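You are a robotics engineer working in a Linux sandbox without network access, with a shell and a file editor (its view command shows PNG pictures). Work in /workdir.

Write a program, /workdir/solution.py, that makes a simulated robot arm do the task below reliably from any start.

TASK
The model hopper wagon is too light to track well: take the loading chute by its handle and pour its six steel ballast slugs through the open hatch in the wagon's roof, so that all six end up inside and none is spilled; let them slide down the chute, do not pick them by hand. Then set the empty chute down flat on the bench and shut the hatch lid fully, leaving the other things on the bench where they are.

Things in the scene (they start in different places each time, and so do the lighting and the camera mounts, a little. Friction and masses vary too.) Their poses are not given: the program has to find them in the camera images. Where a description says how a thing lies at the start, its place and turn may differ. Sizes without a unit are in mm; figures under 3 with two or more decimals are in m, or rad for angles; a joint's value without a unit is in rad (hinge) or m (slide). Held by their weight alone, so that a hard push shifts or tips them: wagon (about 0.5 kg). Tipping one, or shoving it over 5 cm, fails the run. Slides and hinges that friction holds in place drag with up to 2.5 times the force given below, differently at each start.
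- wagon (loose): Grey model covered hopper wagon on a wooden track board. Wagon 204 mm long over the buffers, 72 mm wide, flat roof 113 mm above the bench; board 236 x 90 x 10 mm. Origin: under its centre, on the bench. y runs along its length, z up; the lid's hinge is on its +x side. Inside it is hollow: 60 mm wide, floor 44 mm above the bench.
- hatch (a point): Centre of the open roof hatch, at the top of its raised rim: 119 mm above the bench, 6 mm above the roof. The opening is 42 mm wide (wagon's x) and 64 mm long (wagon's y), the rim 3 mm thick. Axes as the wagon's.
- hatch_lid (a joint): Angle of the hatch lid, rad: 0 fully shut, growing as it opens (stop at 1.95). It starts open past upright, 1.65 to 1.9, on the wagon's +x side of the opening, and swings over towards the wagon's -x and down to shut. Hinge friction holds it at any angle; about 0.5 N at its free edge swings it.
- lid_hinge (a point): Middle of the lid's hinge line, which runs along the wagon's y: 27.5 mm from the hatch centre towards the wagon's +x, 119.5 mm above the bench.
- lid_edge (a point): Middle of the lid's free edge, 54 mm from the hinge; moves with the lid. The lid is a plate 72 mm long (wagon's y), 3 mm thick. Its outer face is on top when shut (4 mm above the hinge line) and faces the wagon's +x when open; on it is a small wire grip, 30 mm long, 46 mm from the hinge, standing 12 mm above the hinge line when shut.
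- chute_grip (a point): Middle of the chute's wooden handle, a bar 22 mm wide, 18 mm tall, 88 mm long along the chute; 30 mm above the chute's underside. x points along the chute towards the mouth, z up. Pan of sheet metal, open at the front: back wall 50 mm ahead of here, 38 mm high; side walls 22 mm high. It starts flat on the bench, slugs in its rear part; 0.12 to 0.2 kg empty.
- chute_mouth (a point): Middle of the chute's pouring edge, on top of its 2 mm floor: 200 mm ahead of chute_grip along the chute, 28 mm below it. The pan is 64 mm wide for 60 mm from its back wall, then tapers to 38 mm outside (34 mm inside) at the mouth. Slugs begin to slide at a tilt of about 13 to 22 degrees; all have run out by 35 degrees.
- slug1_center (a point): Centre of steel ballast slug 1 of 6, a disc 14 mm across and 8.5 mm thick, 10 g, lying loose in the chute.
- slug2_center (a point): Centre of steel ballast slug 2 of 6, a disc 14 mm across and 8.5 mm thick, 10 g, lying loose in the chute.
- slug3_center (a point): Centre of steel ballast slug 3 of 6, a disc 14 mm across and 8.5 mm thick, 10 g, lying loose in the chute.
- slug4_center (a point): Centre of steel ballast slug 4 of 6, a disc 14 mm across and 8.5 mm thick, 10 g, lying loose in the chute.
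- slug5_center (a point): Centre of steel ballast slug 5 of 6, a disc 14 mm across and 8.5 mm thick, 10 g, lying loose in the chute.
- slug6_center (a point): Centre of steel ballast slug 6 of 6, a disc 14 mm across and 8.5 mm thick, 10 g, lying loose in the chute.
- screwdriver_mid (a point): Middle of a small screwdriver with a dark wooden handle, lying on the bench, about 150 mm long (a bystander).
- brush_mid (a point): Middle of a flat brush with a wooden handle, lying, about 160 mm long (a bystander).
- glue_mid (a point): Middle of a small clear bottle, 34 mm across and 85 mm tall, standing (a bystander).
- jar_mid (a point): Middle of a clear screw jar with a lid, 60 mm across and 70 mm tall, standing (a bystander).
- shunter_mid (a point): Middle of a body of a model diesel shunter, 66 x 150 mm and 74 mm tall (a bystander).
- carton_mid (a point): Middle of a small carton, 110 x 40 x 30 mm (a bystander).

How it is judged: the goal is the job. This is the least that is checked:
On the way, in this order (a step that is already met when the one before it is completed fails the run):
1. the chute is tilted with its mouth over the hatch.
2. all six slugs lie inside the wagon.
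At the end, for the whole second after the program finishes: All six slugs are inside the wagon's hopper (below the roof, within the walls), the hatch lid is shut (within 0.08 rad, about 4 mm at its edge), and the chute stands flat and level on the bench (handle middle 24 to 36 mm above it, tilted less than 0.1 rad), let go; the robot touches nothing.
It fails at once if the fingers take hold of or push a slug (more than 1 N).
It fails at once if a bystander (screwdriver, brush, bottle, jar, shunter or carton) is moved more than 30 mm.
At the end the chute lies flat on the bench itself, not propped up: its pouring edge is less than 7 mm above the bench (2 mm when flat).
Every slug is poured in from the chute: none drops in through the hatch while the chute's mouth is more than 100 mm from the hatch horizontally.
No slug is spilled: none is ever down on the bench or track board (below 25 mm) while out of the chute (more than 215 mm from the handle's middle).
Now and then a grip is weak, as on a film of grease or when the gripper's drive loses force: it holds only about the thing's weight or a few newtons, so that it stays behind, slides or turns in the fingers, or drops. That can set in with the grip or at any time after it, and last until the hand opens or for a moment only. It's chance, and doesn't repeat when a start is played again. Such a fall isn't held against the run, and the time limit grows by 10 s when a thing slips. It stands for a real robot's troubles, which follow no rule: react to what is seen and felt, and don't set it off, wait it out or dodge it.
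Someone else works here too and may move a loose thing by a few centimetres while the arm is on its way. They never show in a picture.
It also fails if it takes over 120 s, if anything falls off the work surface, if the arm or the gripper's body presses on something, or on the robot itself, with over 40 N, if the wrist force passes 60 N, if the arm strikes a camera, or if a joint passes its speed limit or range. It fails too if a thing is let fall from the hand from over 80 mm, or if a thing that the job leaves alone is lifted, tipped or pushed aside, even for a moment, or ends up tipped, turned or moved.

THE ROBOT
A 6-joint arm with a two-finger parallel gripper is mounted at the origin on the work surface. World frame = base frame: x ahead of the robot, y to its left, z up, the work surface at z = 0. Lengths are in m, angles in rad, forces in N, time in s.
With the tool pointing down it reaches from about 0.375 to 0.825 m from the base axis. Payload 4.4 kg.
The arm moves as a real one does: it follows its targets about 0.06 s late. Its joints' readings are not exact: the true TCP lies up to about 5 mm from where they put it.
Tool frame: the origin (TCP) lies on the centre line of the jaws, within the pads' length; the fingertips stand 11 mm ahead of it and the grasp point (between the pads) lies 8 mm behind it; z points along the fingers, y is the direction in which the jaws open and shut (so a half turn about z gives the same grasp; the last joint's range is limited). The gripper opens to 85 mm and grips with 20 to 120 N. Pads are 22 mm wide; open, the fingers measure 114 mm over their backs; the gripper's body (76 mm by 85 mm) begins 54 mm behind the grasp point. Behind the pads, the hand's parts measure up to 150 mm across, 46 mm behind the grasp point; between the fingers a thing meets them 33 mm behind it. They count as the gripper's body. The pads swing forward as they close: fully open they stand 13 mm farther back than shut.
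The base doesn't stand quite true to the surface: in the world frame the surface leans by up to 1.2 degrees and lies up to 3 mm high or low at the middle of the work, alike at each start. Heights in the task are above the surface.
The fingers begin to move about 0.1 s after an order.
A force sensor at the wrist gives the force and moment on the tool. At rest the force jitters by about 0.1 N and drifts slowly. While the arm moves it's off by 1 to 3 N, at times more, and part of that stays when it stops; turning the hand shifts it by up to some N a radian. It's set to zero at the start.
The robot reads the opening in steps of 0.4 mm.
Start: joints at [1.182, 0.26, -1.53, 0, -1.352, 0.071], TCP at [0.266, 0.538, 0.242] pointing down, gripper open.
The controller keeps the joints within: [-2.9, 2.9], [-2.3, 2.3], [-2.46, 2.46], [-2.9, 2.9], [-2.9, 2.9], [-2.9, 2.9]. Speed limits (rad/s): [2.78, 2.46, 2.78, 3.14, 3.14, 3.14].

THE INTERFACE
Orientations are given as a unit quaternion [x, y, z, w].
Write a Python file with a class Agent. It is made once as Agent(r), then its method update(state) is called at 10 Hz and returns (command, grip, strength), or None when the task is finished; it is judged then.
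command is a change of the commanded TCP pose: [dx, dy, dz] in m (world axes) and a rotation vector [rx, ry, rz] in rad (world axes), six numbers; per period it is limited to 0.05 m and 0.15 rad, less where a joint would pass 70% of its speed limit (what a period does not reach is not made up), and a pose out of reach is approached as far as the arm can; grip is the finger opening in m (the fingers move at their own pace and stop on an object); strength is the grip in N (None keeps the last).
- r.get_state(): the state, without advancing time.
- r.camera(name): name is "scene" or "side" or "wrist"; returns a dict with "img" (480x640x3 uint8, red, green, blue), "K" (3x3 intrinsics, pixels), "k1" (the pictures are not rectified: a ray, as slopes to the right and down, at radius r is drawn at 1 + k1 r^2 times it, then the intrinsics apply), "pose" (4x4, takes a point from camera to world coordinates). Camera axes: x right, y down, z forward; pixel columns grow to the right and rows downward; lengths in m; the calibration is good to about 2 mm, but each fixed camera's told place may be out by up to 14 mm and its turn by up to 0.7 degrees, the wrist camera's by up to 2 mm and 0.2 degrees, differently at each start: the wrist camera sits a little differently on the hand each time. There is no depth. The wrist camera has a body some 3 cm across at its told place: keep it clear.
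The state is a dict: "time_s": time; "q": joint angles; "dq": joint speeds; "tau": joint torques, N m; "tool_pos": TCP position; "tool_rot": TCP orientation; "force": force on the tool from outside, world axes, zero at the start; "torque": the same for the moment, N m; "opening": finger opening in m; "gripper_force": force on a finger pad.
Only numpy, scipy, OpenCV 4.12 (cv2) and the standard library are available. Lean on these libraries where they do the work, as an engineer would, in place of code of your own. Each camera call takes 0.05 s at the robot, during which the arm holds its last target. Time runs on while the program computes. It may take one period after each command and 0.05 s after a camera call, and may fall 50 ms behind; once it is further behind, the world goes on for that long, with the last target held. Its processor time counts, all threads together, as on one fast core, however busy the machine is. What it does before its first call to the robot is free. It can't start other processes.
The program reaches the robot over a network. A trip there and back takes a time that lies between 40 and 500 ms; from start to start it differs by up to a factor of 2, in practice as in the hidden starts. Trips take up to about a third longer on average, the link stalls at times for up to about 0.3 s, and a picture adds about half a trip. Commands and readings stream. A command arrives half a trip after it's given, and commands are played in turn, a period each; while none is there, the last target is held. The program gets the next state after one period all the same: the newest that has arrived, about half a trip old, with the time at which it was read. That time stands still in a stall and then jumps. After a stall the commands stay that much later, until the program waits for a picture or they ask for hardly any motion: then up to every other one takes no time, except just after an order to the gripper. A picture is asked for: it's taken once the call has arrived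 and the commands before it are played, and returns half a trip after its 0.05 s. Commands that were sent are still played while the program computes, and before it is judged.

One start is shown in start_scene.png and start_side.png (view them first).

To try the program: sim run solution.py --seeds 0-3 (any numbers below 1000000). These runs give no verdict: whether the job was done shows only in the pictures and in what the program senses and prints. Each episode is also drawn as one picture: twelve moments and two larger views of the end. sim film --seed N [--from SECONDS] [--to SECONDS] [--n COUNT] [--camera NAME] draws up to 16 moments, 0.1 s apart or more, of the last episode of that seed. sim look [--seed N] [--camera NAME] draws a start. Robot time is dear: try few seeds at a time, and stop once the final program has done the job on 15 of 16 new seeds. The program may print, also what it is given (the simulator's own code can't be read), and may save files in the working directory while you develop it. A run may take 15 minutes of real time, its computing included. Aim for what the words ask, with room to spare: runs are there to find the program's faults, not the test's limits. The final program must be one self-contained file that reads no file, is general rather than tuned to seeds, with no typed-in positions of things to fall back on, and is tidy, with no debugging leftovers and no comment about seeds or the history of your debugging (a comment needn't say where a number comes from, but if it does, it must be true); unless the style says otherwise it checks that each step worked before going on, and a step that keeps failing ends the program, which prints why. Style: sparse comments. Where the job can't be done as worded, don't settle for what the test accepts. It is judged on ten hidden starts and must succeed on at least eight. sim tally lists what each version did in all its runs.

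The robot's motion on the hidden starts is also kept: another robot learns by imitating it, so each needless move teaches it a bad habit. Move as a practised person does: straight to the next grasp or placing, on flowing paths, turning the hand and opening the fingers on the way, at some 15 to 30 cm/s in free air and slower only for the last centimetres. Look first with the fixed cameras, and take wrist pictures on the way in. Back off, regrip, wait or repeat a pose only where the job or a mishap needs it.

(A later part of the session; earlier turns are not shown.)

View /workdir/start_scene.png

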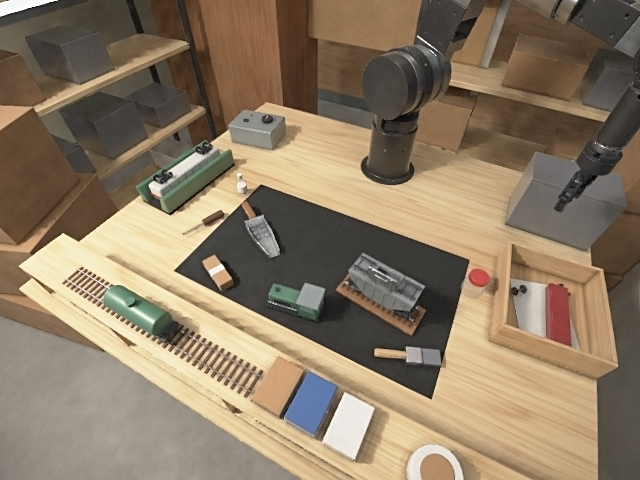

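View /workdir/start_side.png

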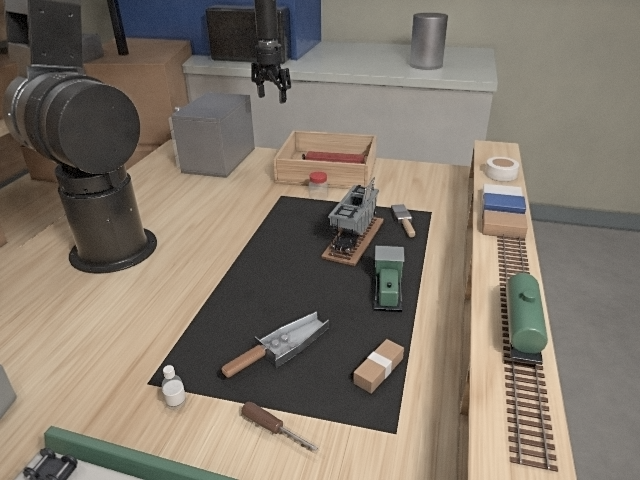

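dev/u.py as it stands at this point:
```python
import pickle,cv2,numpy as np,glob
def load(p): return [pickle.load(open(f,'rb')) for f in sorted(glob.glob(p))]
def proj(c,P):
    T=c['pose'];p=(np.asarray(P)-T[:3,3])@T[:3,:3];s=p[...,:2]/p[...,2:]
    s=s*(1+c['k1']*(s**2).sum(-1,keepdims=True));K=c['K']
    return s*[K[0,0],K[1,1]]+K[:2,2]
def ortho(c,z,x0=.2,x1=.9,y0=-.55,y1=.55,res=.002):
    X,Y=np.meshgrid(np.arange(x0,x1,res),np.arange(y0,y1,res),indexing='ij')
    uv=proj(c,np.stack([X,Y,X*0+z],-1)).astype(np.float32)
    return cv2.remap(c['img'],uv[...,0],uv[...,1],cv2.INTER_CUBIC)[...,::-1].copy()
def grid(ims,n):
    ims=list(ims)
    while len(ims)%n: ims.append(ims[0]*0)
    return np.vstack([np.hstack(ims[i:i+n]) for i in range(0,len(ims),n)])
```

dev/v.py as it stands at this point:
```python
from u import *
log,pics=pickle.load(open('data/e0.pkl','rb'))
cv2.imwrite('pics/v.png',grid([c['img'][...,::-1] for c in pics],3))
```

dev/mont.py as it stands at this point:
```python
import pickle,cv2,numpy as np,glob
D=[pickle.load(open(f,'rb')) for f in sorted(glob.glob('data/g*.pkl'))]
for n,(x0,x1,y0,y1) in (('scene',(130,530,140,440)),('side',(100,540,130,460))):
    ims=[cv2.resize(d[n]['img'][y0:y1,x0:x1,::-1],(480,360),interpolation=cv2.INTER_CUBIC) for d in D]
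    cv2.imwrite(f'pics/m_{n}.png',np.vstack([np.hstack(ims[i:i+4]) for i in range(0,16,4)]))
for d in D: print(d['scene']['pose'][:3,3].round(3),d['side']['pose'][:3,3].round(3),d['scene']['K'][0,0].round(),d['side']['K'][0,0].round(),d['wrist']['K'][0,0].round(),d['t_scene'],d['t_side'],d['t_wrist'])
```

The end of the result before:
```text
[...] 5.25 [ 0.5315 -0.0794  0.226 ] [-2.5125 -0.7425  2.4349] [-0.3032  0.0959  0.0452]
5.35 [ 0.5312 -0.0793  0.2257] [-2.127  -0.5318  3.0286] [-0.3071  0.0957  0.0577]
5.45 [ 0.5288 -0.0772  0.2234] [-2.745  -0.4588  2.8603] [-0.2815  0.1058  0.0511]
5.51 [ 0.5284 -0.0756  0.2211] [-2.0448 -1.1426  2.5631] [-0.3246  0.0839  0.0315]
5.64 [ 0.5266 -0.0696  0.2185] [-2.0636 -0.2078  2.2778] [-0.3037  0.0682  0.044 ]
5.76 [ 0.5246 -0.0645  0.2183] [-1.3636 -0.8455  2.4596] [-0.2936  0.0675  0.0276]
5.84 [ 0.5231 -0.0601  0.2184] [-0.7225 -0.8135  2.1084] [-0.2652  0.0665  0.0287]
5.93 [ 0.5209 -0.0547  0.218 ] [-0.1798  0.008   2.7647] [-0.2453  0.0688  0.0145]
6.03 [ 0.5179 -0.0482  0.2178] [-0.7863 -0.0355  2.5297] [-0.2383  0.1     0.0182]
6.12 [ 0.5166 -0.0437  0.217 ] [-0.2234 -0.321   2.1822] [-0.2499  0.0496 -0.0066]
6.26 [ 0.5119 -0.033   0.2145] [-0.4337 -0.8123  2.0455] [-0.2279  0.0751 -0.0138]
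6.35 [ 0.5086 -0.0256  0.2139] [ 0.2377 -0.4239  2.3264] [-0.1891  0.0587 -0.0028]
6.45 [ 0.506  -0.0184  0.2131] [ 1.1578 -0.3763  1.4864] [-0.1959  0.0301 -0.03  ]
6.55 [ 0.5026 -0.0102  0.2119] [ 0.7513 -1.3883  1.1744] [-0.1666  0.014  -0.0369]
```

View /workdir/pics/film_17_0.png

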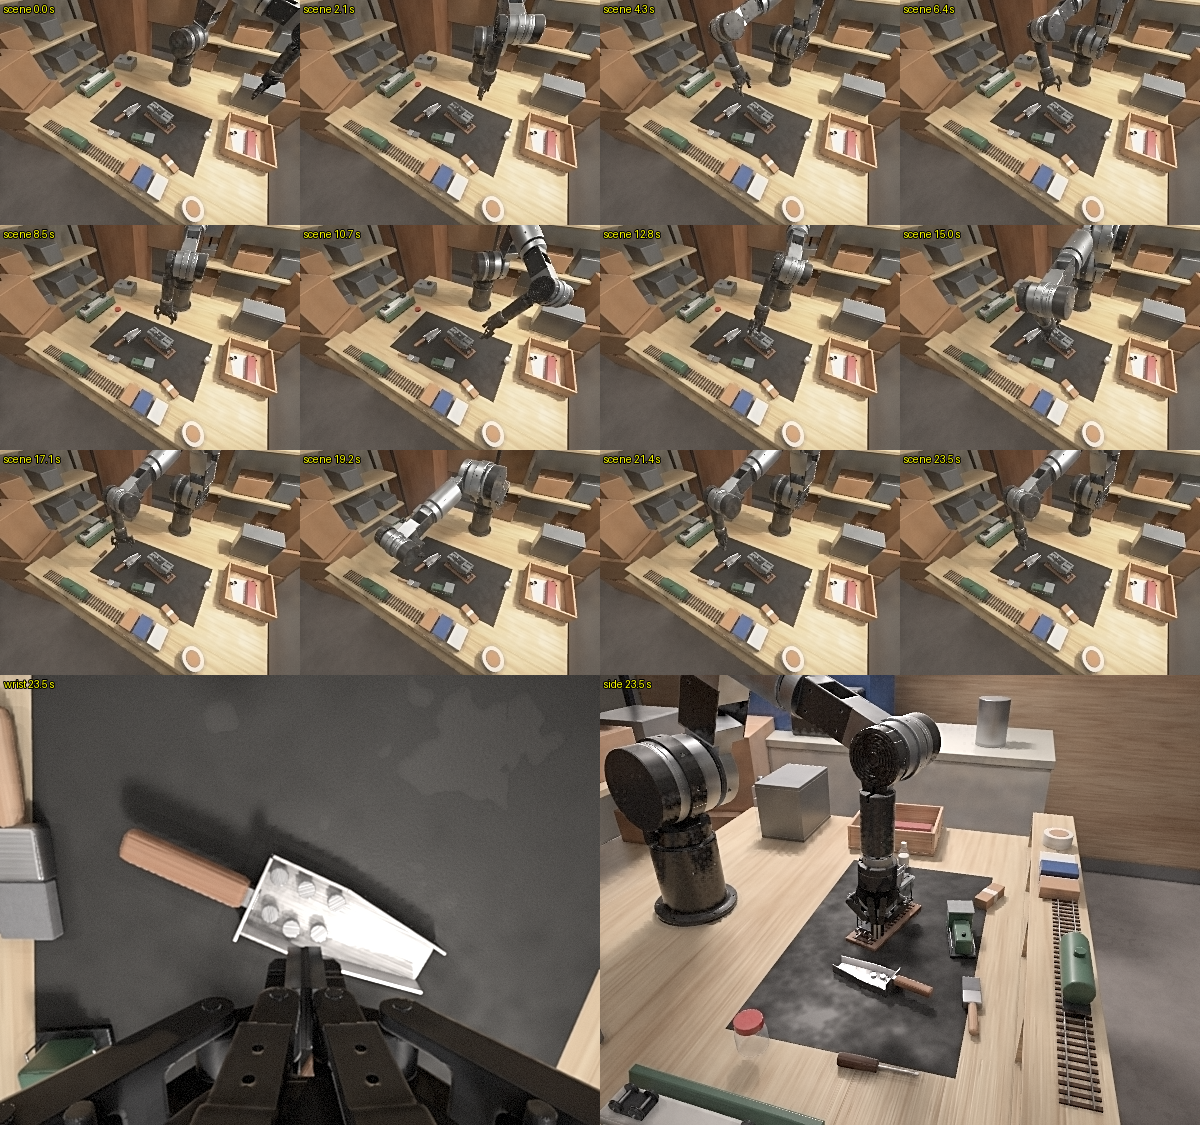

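```bash
cd /workdir; cat > dev/m.py <<'E'
from u import *
from scipy.spatial.transform import Rotation as Rot
from scipy.optimize import least_squares
log,pics=pickle.load(open('data/e0.pkl','rb'))
def T(x,P): return Rot.from_rotvec(x[3:6]).apply(P)+x[:3]
def view(c,x,z,X,Y,res=.00025):
    A,B=np.meshgrid(np.arange(-X[0],X[1],res),np.arange(-Y,Y,res),indexing='ij')
    uv=proj(c,T(x,np.stack([A,B,A*0+z],-1).reshape(-1,3))).reshape(*A.shape,2).astype(np.float32)
    o=cv2.remap(c['img'],uv[...,0],uv[...,1],cv2.INTER_CUBIC)[...,::-1].copy()
    for v in np.arange(-.2,.21,.01):
        i=int(round((v+X[0])/res));j=int(round((v+Y)/res))
        cv2.line(o,(0,i),(8,i),(0,255,255));cv2.putText(o,'%d'%round(v*1000),(9,i+4),0,.35,(0,255,255));cv2.line(o,(j,0),(j,8),(0,255,255));cv2.putText(o,'%d'%round(v*1000),(j-8,18),0,.35,(0,255,255))
    return o
obs={0:[(306,88),(410,120),(328,360),(235,332)],1:[(299,39),(386,62),(317,288),(217,257)],2:[(151,181),(176,44),(509,152),(459,271)]}
cs=np.array([[-1,1],[1,1],[1,-1],[-1,-1.]])
def f(x): return np.concatenate([(proj(pics[k],T(x,np.c_[cs*[.036,x[6]],[.113]*4]))-obs[k]).ravel() for k in obs])
r=least_squares(f,[.53,.05,0,0,0,-.3,.088]);print(r.x,r.fun.round(1))
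x=r.x
cv2.imwrite('pics/v.png',grid([view(pics[k],x,z,(.055,.055),.125) for k,z in ((2,.113),(2,.119),(0,.119),(1,.119),(3,.119),(5,.119),(1,.01),(5,.01))],2))
oc={6:[(448,102),(486,143),(263,259),(334,322)],7:[(445,104),(493,127),(328,268),(423,321)]}
Pm=np.array([[.2,.019,.022],[.2,-.019,.022],[.05,.032,.038],[.05,-.032,.038]])
r=least_squares(lambda x:np.concatenate([(proj(pics[k],T(x,Pm))-oc[k]).ravel() for k in oc]),[.64,-.22,0,0,0,2.9]);print(r.x,r.fun.round(1))
cv2.imwrite('pics/v2.png',grid([view(pics[k],r.x,z,(.055,.21),.045) for k,z in ((6,.039),(6,.022),(7,.039),(7,.022),(8,.039))],5))
E
python3 dev/m.py
```

View /workdir/pics/v.png

View /workdir/pics/v2.png

```text
[ 0.53191938  0.04497943 -0.0039111  -0.00340144 -0.03120353 -0.29559087
  0.09036753] [-4.3 -1.5 -0.4  0.9 -2.1  0.6 -1.6  2.  -1.   1.4  1.9  0.4  2.   0.8
 -0.9  0.6 -0.8 -1.2  0.1 -1.7 -0.4 -1.8 -2.6 -0.3]
[ 6.62669808e-01 -2.05771240e-01 -2.68351233e-03 -1.57153683e-02
  8.63619099e-03  2.88152241e+00] [-0.9 -2.3 -0.2  1.1  0.3 -0.6 -0.2  0.7  0.4 -0.1  0.6  0.6  0.5  0.1
 -0.1  0.4]
```

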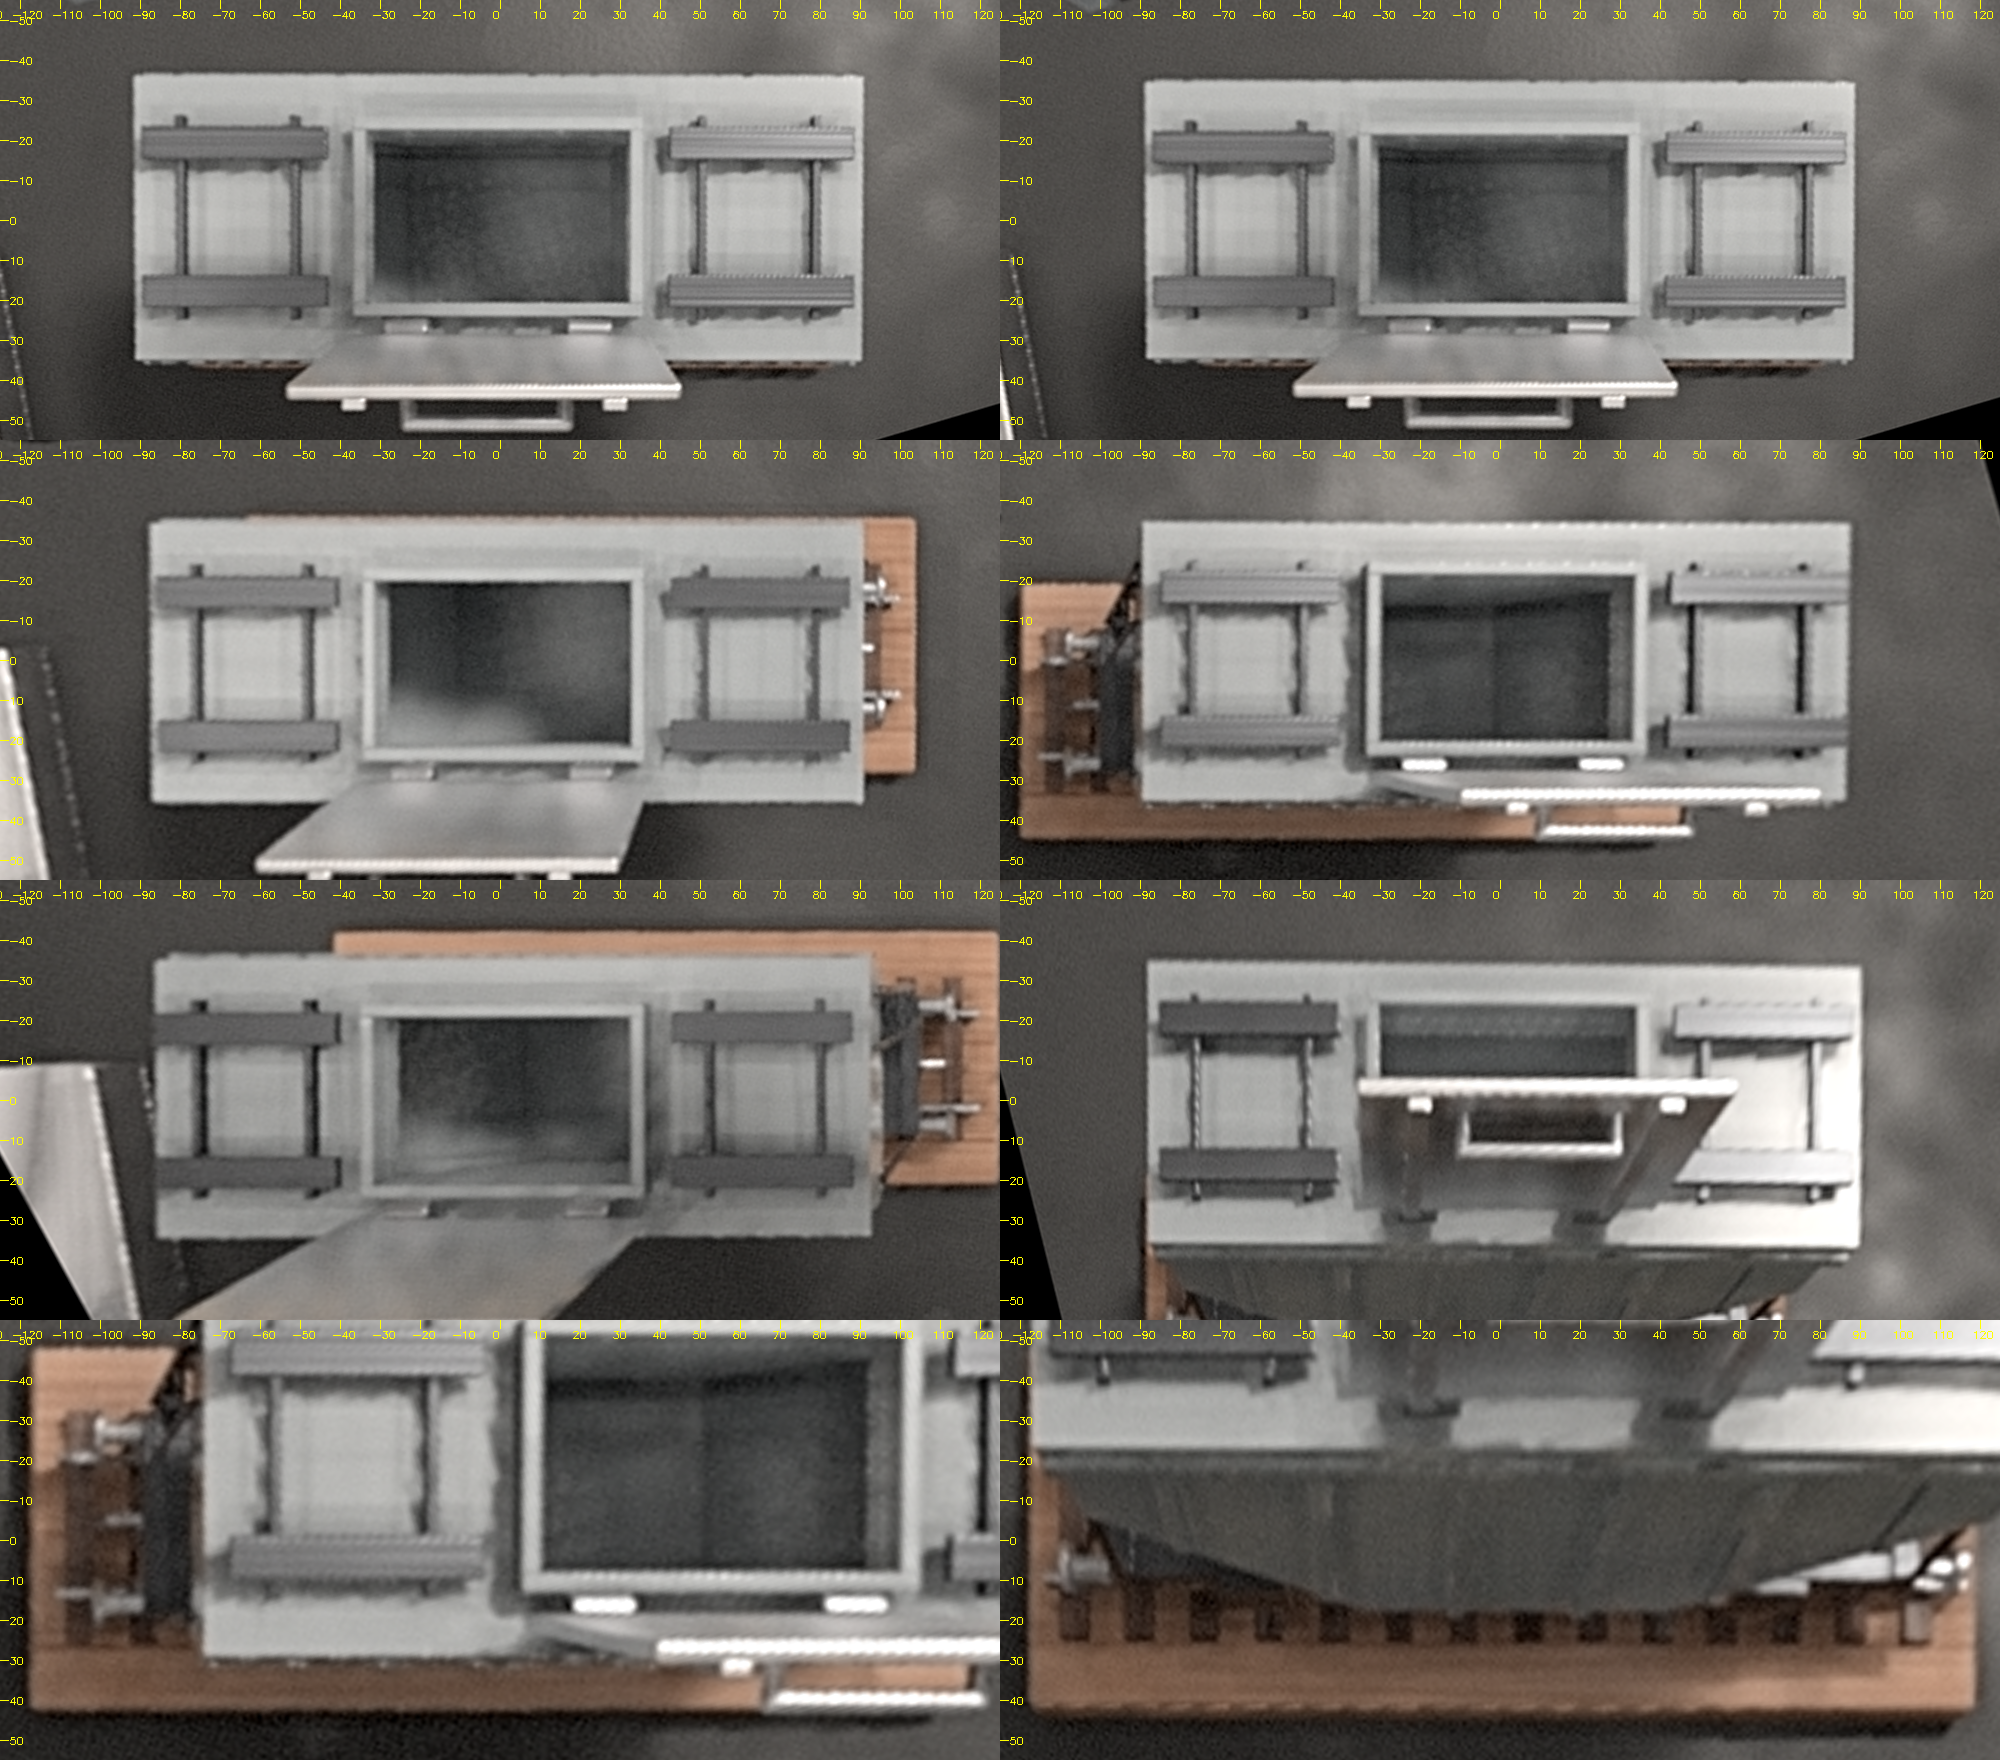

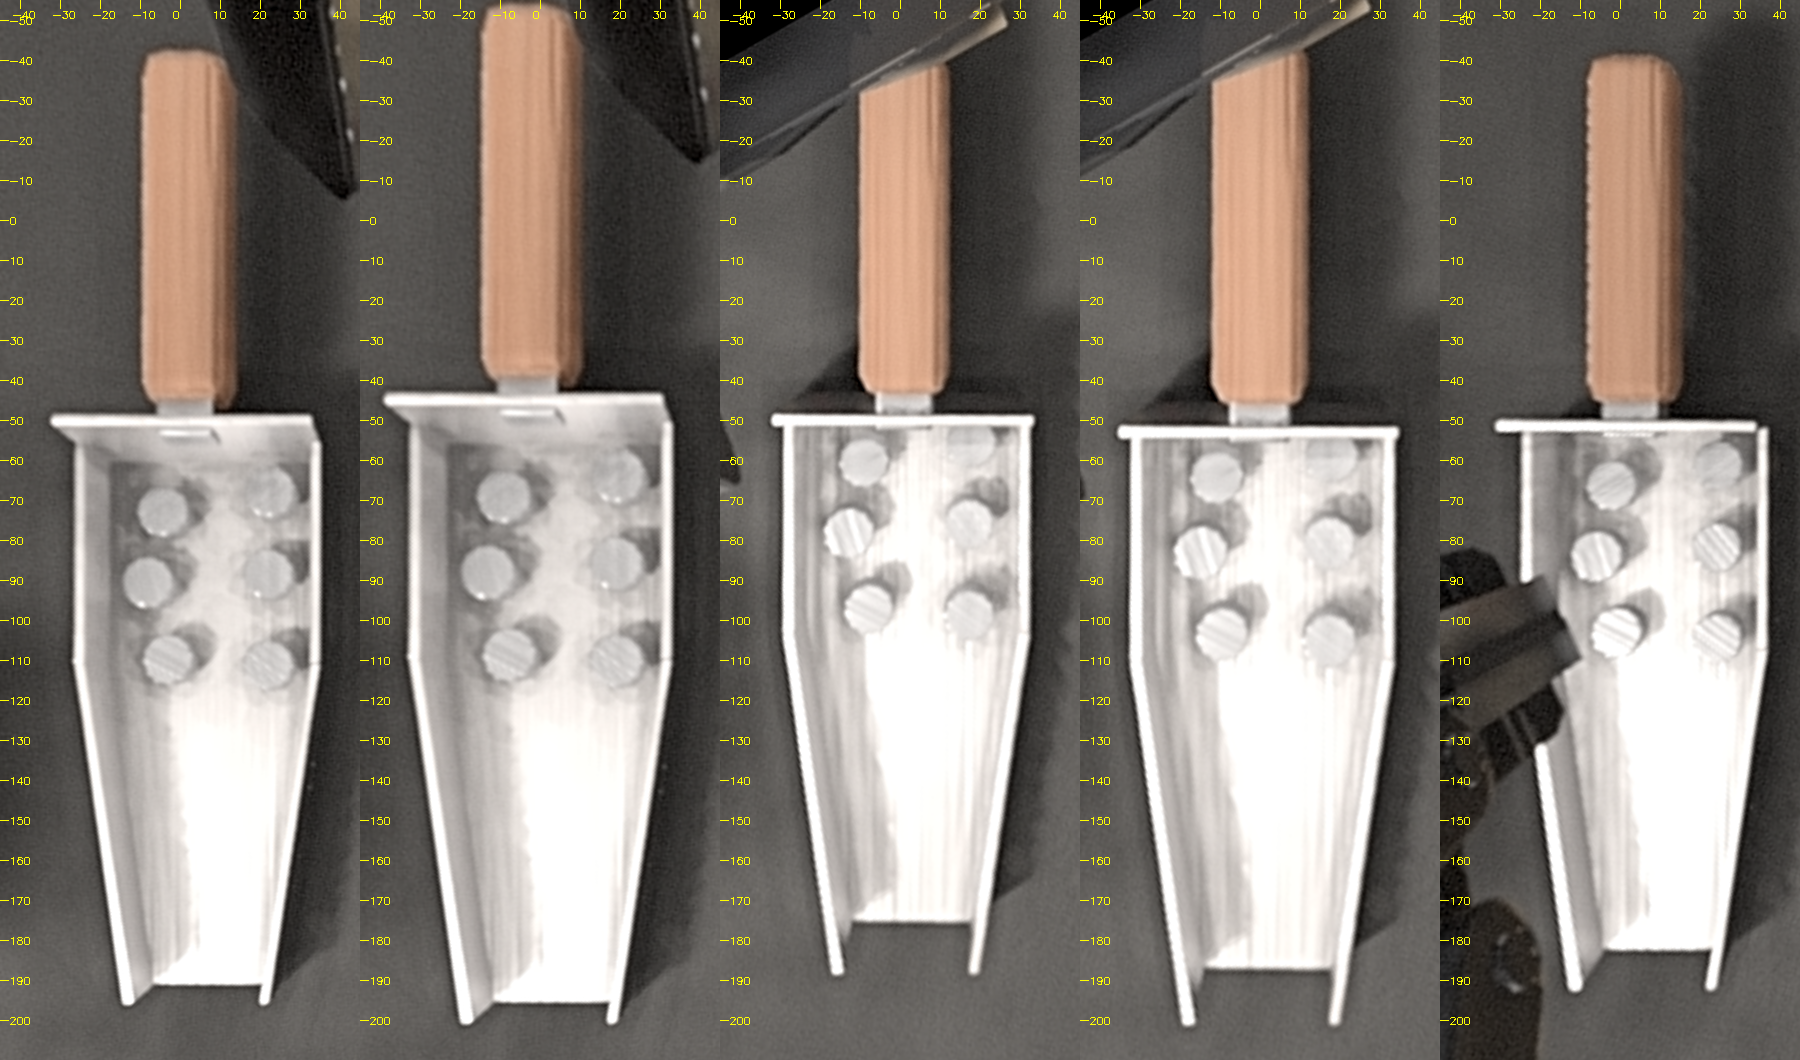

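```bash
cd /workdir; cat > dev/p1.py <<'E'
"""Pour the ballast slugs from the chute into the hopper wagon, put the chute back and shut the lid."""
import cv2
import numpy as np
from scipy.ndimage import convolve1d, map_coordinates, maximum_filter
from scipy.optimize import least_squares
from scipy.spatial.transform import Rotation

cv2.setNumThreads(1)
MM = 1e-3
DEG = np.pi / 180


# ---------------------------------------------------------------- geometry

def wrap(angle):
    return (angle + np.pi) % (2 * np.pi) - np.pi


def frame(position=(0, 0, 0), yaw=0.0, pitch=0.0, roll=0.0):
    T = np.eye(4)
    T[:3, :3] = Rotation.from_euler("ZYX", [yaw, pitch, roll]).as_matrix()
    T[:3, 3] = position
    return T


def apply(T, points):
    return np.asarray(points) @ T[:3, :3].T + T[:3, 3]


def heading(T):
    return np.arctan2(T[1, 0], T[0, 0])


def dip(T):
    """Angle by which a frame's x axis points below the horizontal."""
    return -np.arcsin(T[2, 0])


def outline(corners, z=None, closed=True, weight=1.0, step=6.0):
    """Edge samples along a polyline in mm: rows of point, tangent and weight."""
    corners = np.array([c if z is None else (*c, z) for c in corners], float)
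    if closed:
        corners = np.vstack([corners, corners[0]])
    rows = []
    for a, b in zip(corners, corners[1:]):
        length = np.linalg.norm(b - a)
        n = max(2, round(length / step))
        rows += [[*(a + (b - a) * u) * MM, *(b - a) / length, weight] for u in (np.arange(n) + 0.5) / n]
    return np.array(rows)


def rectangle(x0, x1, y0, y1):
    return [(x0, y0), (x1, y0), (x1, y1), (x0, y1)]


def patch(x0, x1, y0, y1, z, step=10.0):
    xs, ys = (np.linspace(a, b, 1 + round((b - a) / step)) for a, b in ((x0, x1), (y0, y1)))
    return np.array([(x, y, z) for x in xs for y in ys]) * MM


def prism(corners, z0, z1):
    return np.array([(*c, z) for c in corners for z in (z0, z1)]) * MM


# ---------------------------------------------------------------- the things
# Seen from above, the brighter side of each edge is on its left.
# The chute's frame has its origin on the bench, under the middle of the handle.

HINGE = np.array([27.5, 0, 119.5]) * MM
MOUTH = np.array([200, 0, 0]) * MM
PAN = [(50, -32), (110, -32), (200, -19), (200, 19), (110, 32), (50, 32)]

ROOF_EDGES = np.vstack(
    [outline(rectangle(-36, 36, -90, 90), 113)]
    + [outline(rectangle(x - 4, x + 4, y - 22.5, y + 22.5)[::-1], 118, weight=0.6, step=9)
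       for x in (-18, 18) for y in (-64.5, 64.5)])
HATCH_EDGES = outline(rectangle(-21, 21, -32, 32)[::-1], 119, step=4)
WAGON_EDGES = np.vstack([ROOF_EDGES, HATCH_EDGES])
BOARD_EDGES = outline(rectangle(-45, 45, -118, 118), 10, step=12)
CHUTE_EDGES = np.vstack([
    outline(PAN[:3], 22, closed=False), outline(PAN[3:], 22, closed=False),
    outline([(200, -15), (200, 15)], 2, closed=False, step=4),
    outline([(49, 32), (49, 9)], 38, closed=False, step=4),
    outline([(49, -9), (49, -32)], 38, closed=False, step=4),
    outline([(38, 11), (-38, 11)], 35, closed=False), outline([(-38, -11), (38, -11)], 35, closed=False),
    outline([(-44, 7), (-44, -7)], 35, closed=False, step=4)])

CHUTE_HULLS = [np.vstack([prism(PAN, 0, 22), prism(rectangle(49, 51, -32, 32), 0, 38)]),
               prism(rectangle(-44, 50, -11, 11), 21, 39)]
WAGON_HULLS = [prism(rectangle(-36, 36, -90, 90), 30, 119), prism(rectangle(-45, 45, -118, 118), 0, 10),
               prism(rectangle(27, 50, -36, 36), 119, 174)]

# Colour templates for the fixed cameras: points, the cue expected there, and its weight.
WAGON_COLOURS = [
    (patch(-28, 28, -82, 82, 113, 14), "metal", 1.0),
    (outline(rectangle(-39, 39, -112, 112), 10, step=12)[:, :3], "wood", 2.0),
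    (outline(rectangle(-57, 57, -130, 130), 10, step=14)[:, :3], "wood", -1.0)]
CHUTE_COLOURS = [
    (np.vstack([patch(62, 125, -20, 20, 22), patch(135, 190, -10, 10, 22)]), "metal", 1.0),
    (outline([(50, -46), (112, -46), (216, -30), (216, 30), (112, 46), (50, 46)], 22, False, step=12)[:, :3],
     "metal", -1.0),
    (patch(-36, 36, -4, 4, 35, 8), "wood", 1.0),
    (outline([(36, 26), (-58, 26), (-58, -26), (36, -26)], 35, False, step=12)[:, :3], "wood", -0.5)]


def lid_frame(angle):
    """Frame at the hinge, with -x along the lid and z out of its outer face."""
    return frame(HINGE, pitch=angle)


LID_EDGES = np.vstack([outline([(-4, 36), (-54, 36), (-54, -36), (-4, -36)], 4, closed=False, step=4),
                       outline([(-46, 15), (-46, -15)], 12, closed=False, step=4)])
LID_HULL = prism(rectangle(-54, 0, -36, 36), 1, 4)


# ---------------------------------------------------------------- vision

class Picture:
    def __init__(self, shot):
        self.rgb = shot["img"]
        self.K, self.k1, self.pose = np.array(shot["K"]), shot["k1"], np.array(shot["pose"])
        self.grey = np.sqrt(cv2.cvtColor(self.rgb, cv2.COLOR_RGB2GRAY).astype(np.float32) / 255)
        self.clear = np.zeros(self.grey.shape, np.uint8)
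        self.clear[3:-3, 3:-3] = 1

    def project(self, points):
        p = (points - self.pose[:3, 3]) @ self.pose[:3, :3]
        slope = p[..., :2] / np.maximum(p[..., 2:], 0.01)
        r2 = np.minimum((slope ** 2).sum(-1, keepdims=True), 4.0)
        return slope * (1 + self.k1 * r2) * np.diag(self.K)[:2] + self.K[:2, 2]

    def hide(self, T, hulls, margin=4):
        """Leave out the part of the picture that a thing covers."""
        for hull in hulls:
            polygon = cv2.convexHull(self.project(apply(T, hull)).round().astype(np.int32))
            cv2.fillConvexPoly(self.clear, polygon, 0)
            cv2.polylines(self.clear, [polygon], True, 0, 2 * margin)

    @staticmethod
    def sample(image, uv):
        return map_coordinates(image, [uv[..., 1], uv[..., 0]], order=1)

    def top_view(self, T, xs, ys, z):
        """Function that redraws an image on a grid at height z in frame T."""
        grid = np.stack(np.broadcast_arrays(xs[:, None], ys[None, :], z), -1)
        uv = self.project(apply(T, grid)).astype(np.float32)
        return lambda image: cv2.remap(image, uv, None, cv2.INTER_LINEAR)

    def colours(self):
        r, g, b = cv2.split(self.rgb.astype(np.float32))
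        value = np.maximum(r, g)
        warmth = (r - b) / (r + 20)
        redness = (r - g) / (r + 20)
        greyness = np.clip((0.2 - np.abs(warmth)) / 0.08, 0, 1) * np.clip((redness + 0.12) / 0.06, 0, 1)
        return {"metal": greyness * np.clip((value - 70) / 70, 0, 1),
                "wood": np.clip((warmth - 0.18) / 0.1, 0, 1) * np.clip((redness - 0.08) / 0.1, 0, 1),
                "tall": ((redness > 0.36) | (redness < -0.12) | ((greyness > 0.5) & (value > 150))).astype(np.float32)}

    def edge_profiles(self, T, edges, reach):
        """Pixels and normals of the edge samples, and the step in brightness across them at -reach..reach."""
        uv = self.project(apply(T, edges[:, :3]))
        along = self.project(apply(T, edges[:, :3] + MM * edges[:, 3:6])) - uv
        along /= np.linalg.norm(along, axis=1, keepdims=True) + 1e-9
        normal = np.c_[along[:, 1], -along[:, 0]]
        line = uv[:, None] + np.arange(-reach - 1, reach + 2)[:, None] * normal[:, None]
        profile = sum(self.sample(self.grey, line + k * along[:, None]) for k in (-1.5, 0, 1.5)) / 3
        seen = self.sample(self.clear, line[:, [0, reach + 1, -1]]).min(1) > 0
        return uv, normal, profile[:, 2:] - profile[:, :-2], seen


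def match(picture, T, edges, colours, half, yaws, cell):
    """Scores of a model slid over +-half and turned by yaws in the plane of frame T."""
    pad = int(max(np.hypot(*p[:, :2].T).max() for p in [edges] + [c[0] for c in colours]) / cell) + 2
    nx, ny = (int(h / cell) for h in half)
    xs, ys = (np.arange(-n - pad, n + pad + 1) * cell for n in (nx, ny))
    cues = picture.colours() if colours else {}
    views = {}
    levels = np.round(edges[:, 2] / 0.012).astype(int)
    fields = {}
    for level in set(levels):
        view = picture.top_view(T, xs, ys, edges[levels == level, 2].mean())
        grey = view(cv2.GaussianBlur(picture.grey, (0, 0), 0.8))
        gx, gy = (cv2.Sobel(grey, cv2.CV_32F, *order, scale=0.25) for order in ((0, 1), (1, 0)))
        gain = cv2.erode(view(picture.clear), None) / (gx ** 2 + gy ** 2 + 0.06 ** 2)
        fields[level] = [cv2.GaussianBlur(f * gain, (0, 0), 0.6) for f in (gx ** 2 - gy ** 2, 2 * gx * gy)]
    for k, (points, cue, _) in enumerate(colours):
        views[k] = picture.top_view(T, xs, ys, points[0, 2])(cues[cue] * picture.clear)

    scores = np.zeros((len(yaws), 2 * nx + 1, 2 * ny + 1), np.float32)
    for score, yaw in zip(scores, yaws):
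        turn = frame(yaw=yaw)

        def add(field, points, weights):
            cells = np.round(apply(turn, points)[:, :2] / cell).astype(int) + pad
            for (i, j), w in zip(cells.tolist(), weights):
                cv2.scaleAdd(field[i:i + 2 * nx + 1, j:j + 2 * ny + 1], w, score, score)

        for level, (cosine, sine) in fields.items():
            part = edges[levels == level]
            twice = 2 * (np.arctan2(part[:, 4], part[:, 3]) + yaw)
            weights = -2 * part[:, 6] / edges[:, 6].sum()
            add(cosine, part[:, :3], weights * np.cos(twice))
            add(sine, part[:, :3], weights * np.sin(twice))
        for k, (points, _, weight) in enumerate(colours):
            add(views[k], points, np.full(len(points), weight / len(points)))
    return scores


def best_match(scores, T, yaws, cell):
    k, i, j = np.unravel_index(scores.argmax(), scores.shape)
    return T @ frame([(i - scores.shape[1] // 2) * cell, (j - scores.shape[2] // 2) * cell, 0], yaws[k])


def find_on_bench(scene, side, edges, colours, yaws):
    """Rough pose from the two fixed cameras, which may disagree by a few cells."""
    cell, middle = 5 * MM, frame([0.55, 0, 0])
    a, b = (match(p, middle, edges, colours, (0.27, 0.45), yaws, cell) for p in (scene, side))
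    total = a + 0.7 * maximum_filter(b, (1, 7, 13))
    return best_match(total, middle, yaws, cell), float(total.max())


def refine(picture, T, edges, prior, spread, reaches=(7, 4, 2)):
    """Fit a pose to the picture's edges. Returns it with the share and number of visible samples that fit."""
    def pose(x):
        D = np.eye(4)
        D[:3, :3], D[:3, 3] = cv2.Rodrigues(x[3:])[0], x[:3]
        return prior @ D

    D = np.linalg.inv(prior) @ T
    x = np.r_[D[:3, 3], Rotation.from_matrix(D[:3, :3]).as_rotvec()]
    for reach in reaches:
        uv, normal, step, seen = picture.edge_profiles(pose(x), edges, reach + 1)
        offsets = np.arange(-reach - 1, reach + 2)
        strength = np.maximum(step, -0.5 * step)
        peak = (strength * np.exp(-0.5 * (offsets / (reach + 1)) ** 2))[:, 1:-1].argmax(1) + 1
        before, top, after = (strength[np.arange(len(peak)), peak + k] for k in (-1, 0, 1))
        found = seen & (top > 0.025) & (top >= np.maximum(before, after))
        if found.sum() < 12:
            return T, 0.0, 0
        shift = offsets[peak] + 0.5 * (after - before) / (2 * top - before - after + 1e-6)
        target, normal, points = (uv + shift[:, None] * normal)[found], normal[found], edges[found, :3]
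        weight = (edges[:, 6] * np.minimum(top / 0.08, 1))[found]

        def errors(x):
            return ((picture.project(apply(pose(x), points)) - target) * normal).sum(1)

        for _ in range(2):
            trust = weight / np.sqrt(1 + (errors(x) / (0.35 * reach)) ** 2)
            x = least_squares(lambda x: np.r_[trust * errors(x), 2 * x / spread], x, method="lm",
                              x_scale=spread, max_nfev=15).x
    good = int((np.abs(errors(x)) < 1.3).sum())
    return pose(x), good / seen.sum(), good


LOOSE = np.array([0.05, 0.05, 0.01, 1 * DEG, 1 * DEG, 0.3])


def locate(picture, guess, edges, reach=0.07):
    """Pose of a thing standing on the bench near a guess, from a wrist picture."""
    cell, yaws = 2.5 * MM, np.arange(-24, 25, 2) * DEG
    guess = frame(guess[:3, 3], heading(guess))
    T = best_match(match(picture, guess, edges, [], (reach, reach), yaws, cell), guess, yaws, cell)
    return refine(picture, T, edges, T, LOOSE, (8, 5, 3, 2))
E
cat > dev/t1.py <<'E'
from u import *
from p1 import *
import time,sys
def draw(im,p,T,e,c=(0,255,0),s=1):
    for u in p.project(apply(T,e[:,:3])): cv2.circle(im,tuple((u*s+(s-1)/2).round().astype(int)),1,c,-1)
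if __name__=='__main__':
  D=load('data/g*.pkl');ims=[]
  for d in D[int(sys.argv[1]):int(sys.argv[2])]:
    t=time.process_time()
    a,b=Picture(d['scene']),Picture(d['side'])
    W,sw=find_on_bench(a,b,np.vstack([ROOF_EDGES[:84:2],BOARD_EDGES]),WAGON_COLOURS,np.arange(-90,90,5)*DEG)
    for p in (a,b): p.hide(W,WAGON_HULLS,1)
    C,sc=find_on_bench(a,b,CHUTE_EDGES[::2],CHUTE_COLOURS,np.arange(-180,180,4)*DEG)
    print(W[:2,3].round(3),round(heading(W)/DEG),round(sw,2),C[:2,3].round(3),round(heading(C)/DEG),round(sc,2),round(time.process_time()-t,2))
    im=cv2.resize(a.rgb[...,::-1],None,fx=1.5,fy=1.5);draw(im,a,W,np.vstack([ROOF_EDGES[:84],BOARD_EDGES]),s=1.5);draw(im,a,C,CHUTE_EDGES,(0,0,255),1.5)
    ims.append(im[240:600,240:720])
  cv2.imwrite('pics/v.png',grid(ims,4))
E
python3 dev/t1.py 0 16; python3 - <<'E'
import sys;sys.path.insert(0,'dev')
from u import *
from scipy.spatial.transform import Rotation as Rot
for d in load('data/g*.pkl')[:5]:
    s=d['s0'];c=d['wrist'];Rt=Rot.from_quat(s['tool_rot']).as_matrix();print(Rt.T@(c['pose'][:3,3]-s['tool_pos']),Rot.from_matrix(Rt.T@c['pose'][:3,:3]).as_rotvec())
E
```

View /workdir/pics/v.png

```text
[0.515 0.05 ] -15 4.35 [ 0.65  -0.205] 164 5.26 1.42
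[0.645 0.22 ] -15 4.47 [ 0.46 -0.06] -20 5.14 0.66
[ 0.595 -0.105] 15 4.53 [0.65 0.25] -116 4.16 0.51
[ 0.575 -0.155] 5 4.47 [0.65  0.005] 140 4.21 0.53
[0.57 0.07] -15 4.61 [ 0.625 -0.09 ] -108 5.1 0.6
[ 0.61 -0.27] -5 3.83 [0.565 0.33 ] -68 4.57 0.6
[0.575 0.245] -5 4.57 [ 0.68 -0.14] 100 5.49 0.62
[ 0.455 -0.035] -10 4.34 [0.48 0.24] 84 4.53 0.67
[0.6   0.245] 10 4.46 [ 0.435 -0.06 ] -72 4.64 0.53
[ 0.54  -0.215] 10 3.88 [0.57  0.255] -148 4.55 0.51
[0.63  0.155] -10 4.29 [ 0.47  -0.305] 80 4.63 0.51
[0.455 0.07 ] -15 4.53 [ 0.58  -0.325] 84 5.31 0.52
[ 0.62  -0.115] -10 4.67 [0.545 0.115] 124 4.67 0.59
[ 0.57 -0.13] -10 4.25 [0.635 0.235] -100 4.68 0.55
[ 0.615 -0.24 ] 15 4.79 [0.675 0.025] 112 5.11 0.54
[0.47 0.21] -15 4.4 [ 0.445 -0.37 ] 52 4.88 0.52
[ 0.06729454 -0.00026965 -0.1313539 ] [-0.20855395 -0.20866889  1.56118686]
[ 0.06729932 -0.00026294 -0.13135815] [-0.20853814 -0.20865476  1.56118003]
[ 0.0672972  -0.00026819 -0.13136226] [-0.20853656 -0.20866245  1.56117628]
[ 0.06729671 -0.00026523 -0.13136341] [-0.20854766 -0.20866469  1.56118194]
[ 0.06729564 -0.00026361 -0.13136169] [-0.20854787 -0.20865614  1.56118119]
```

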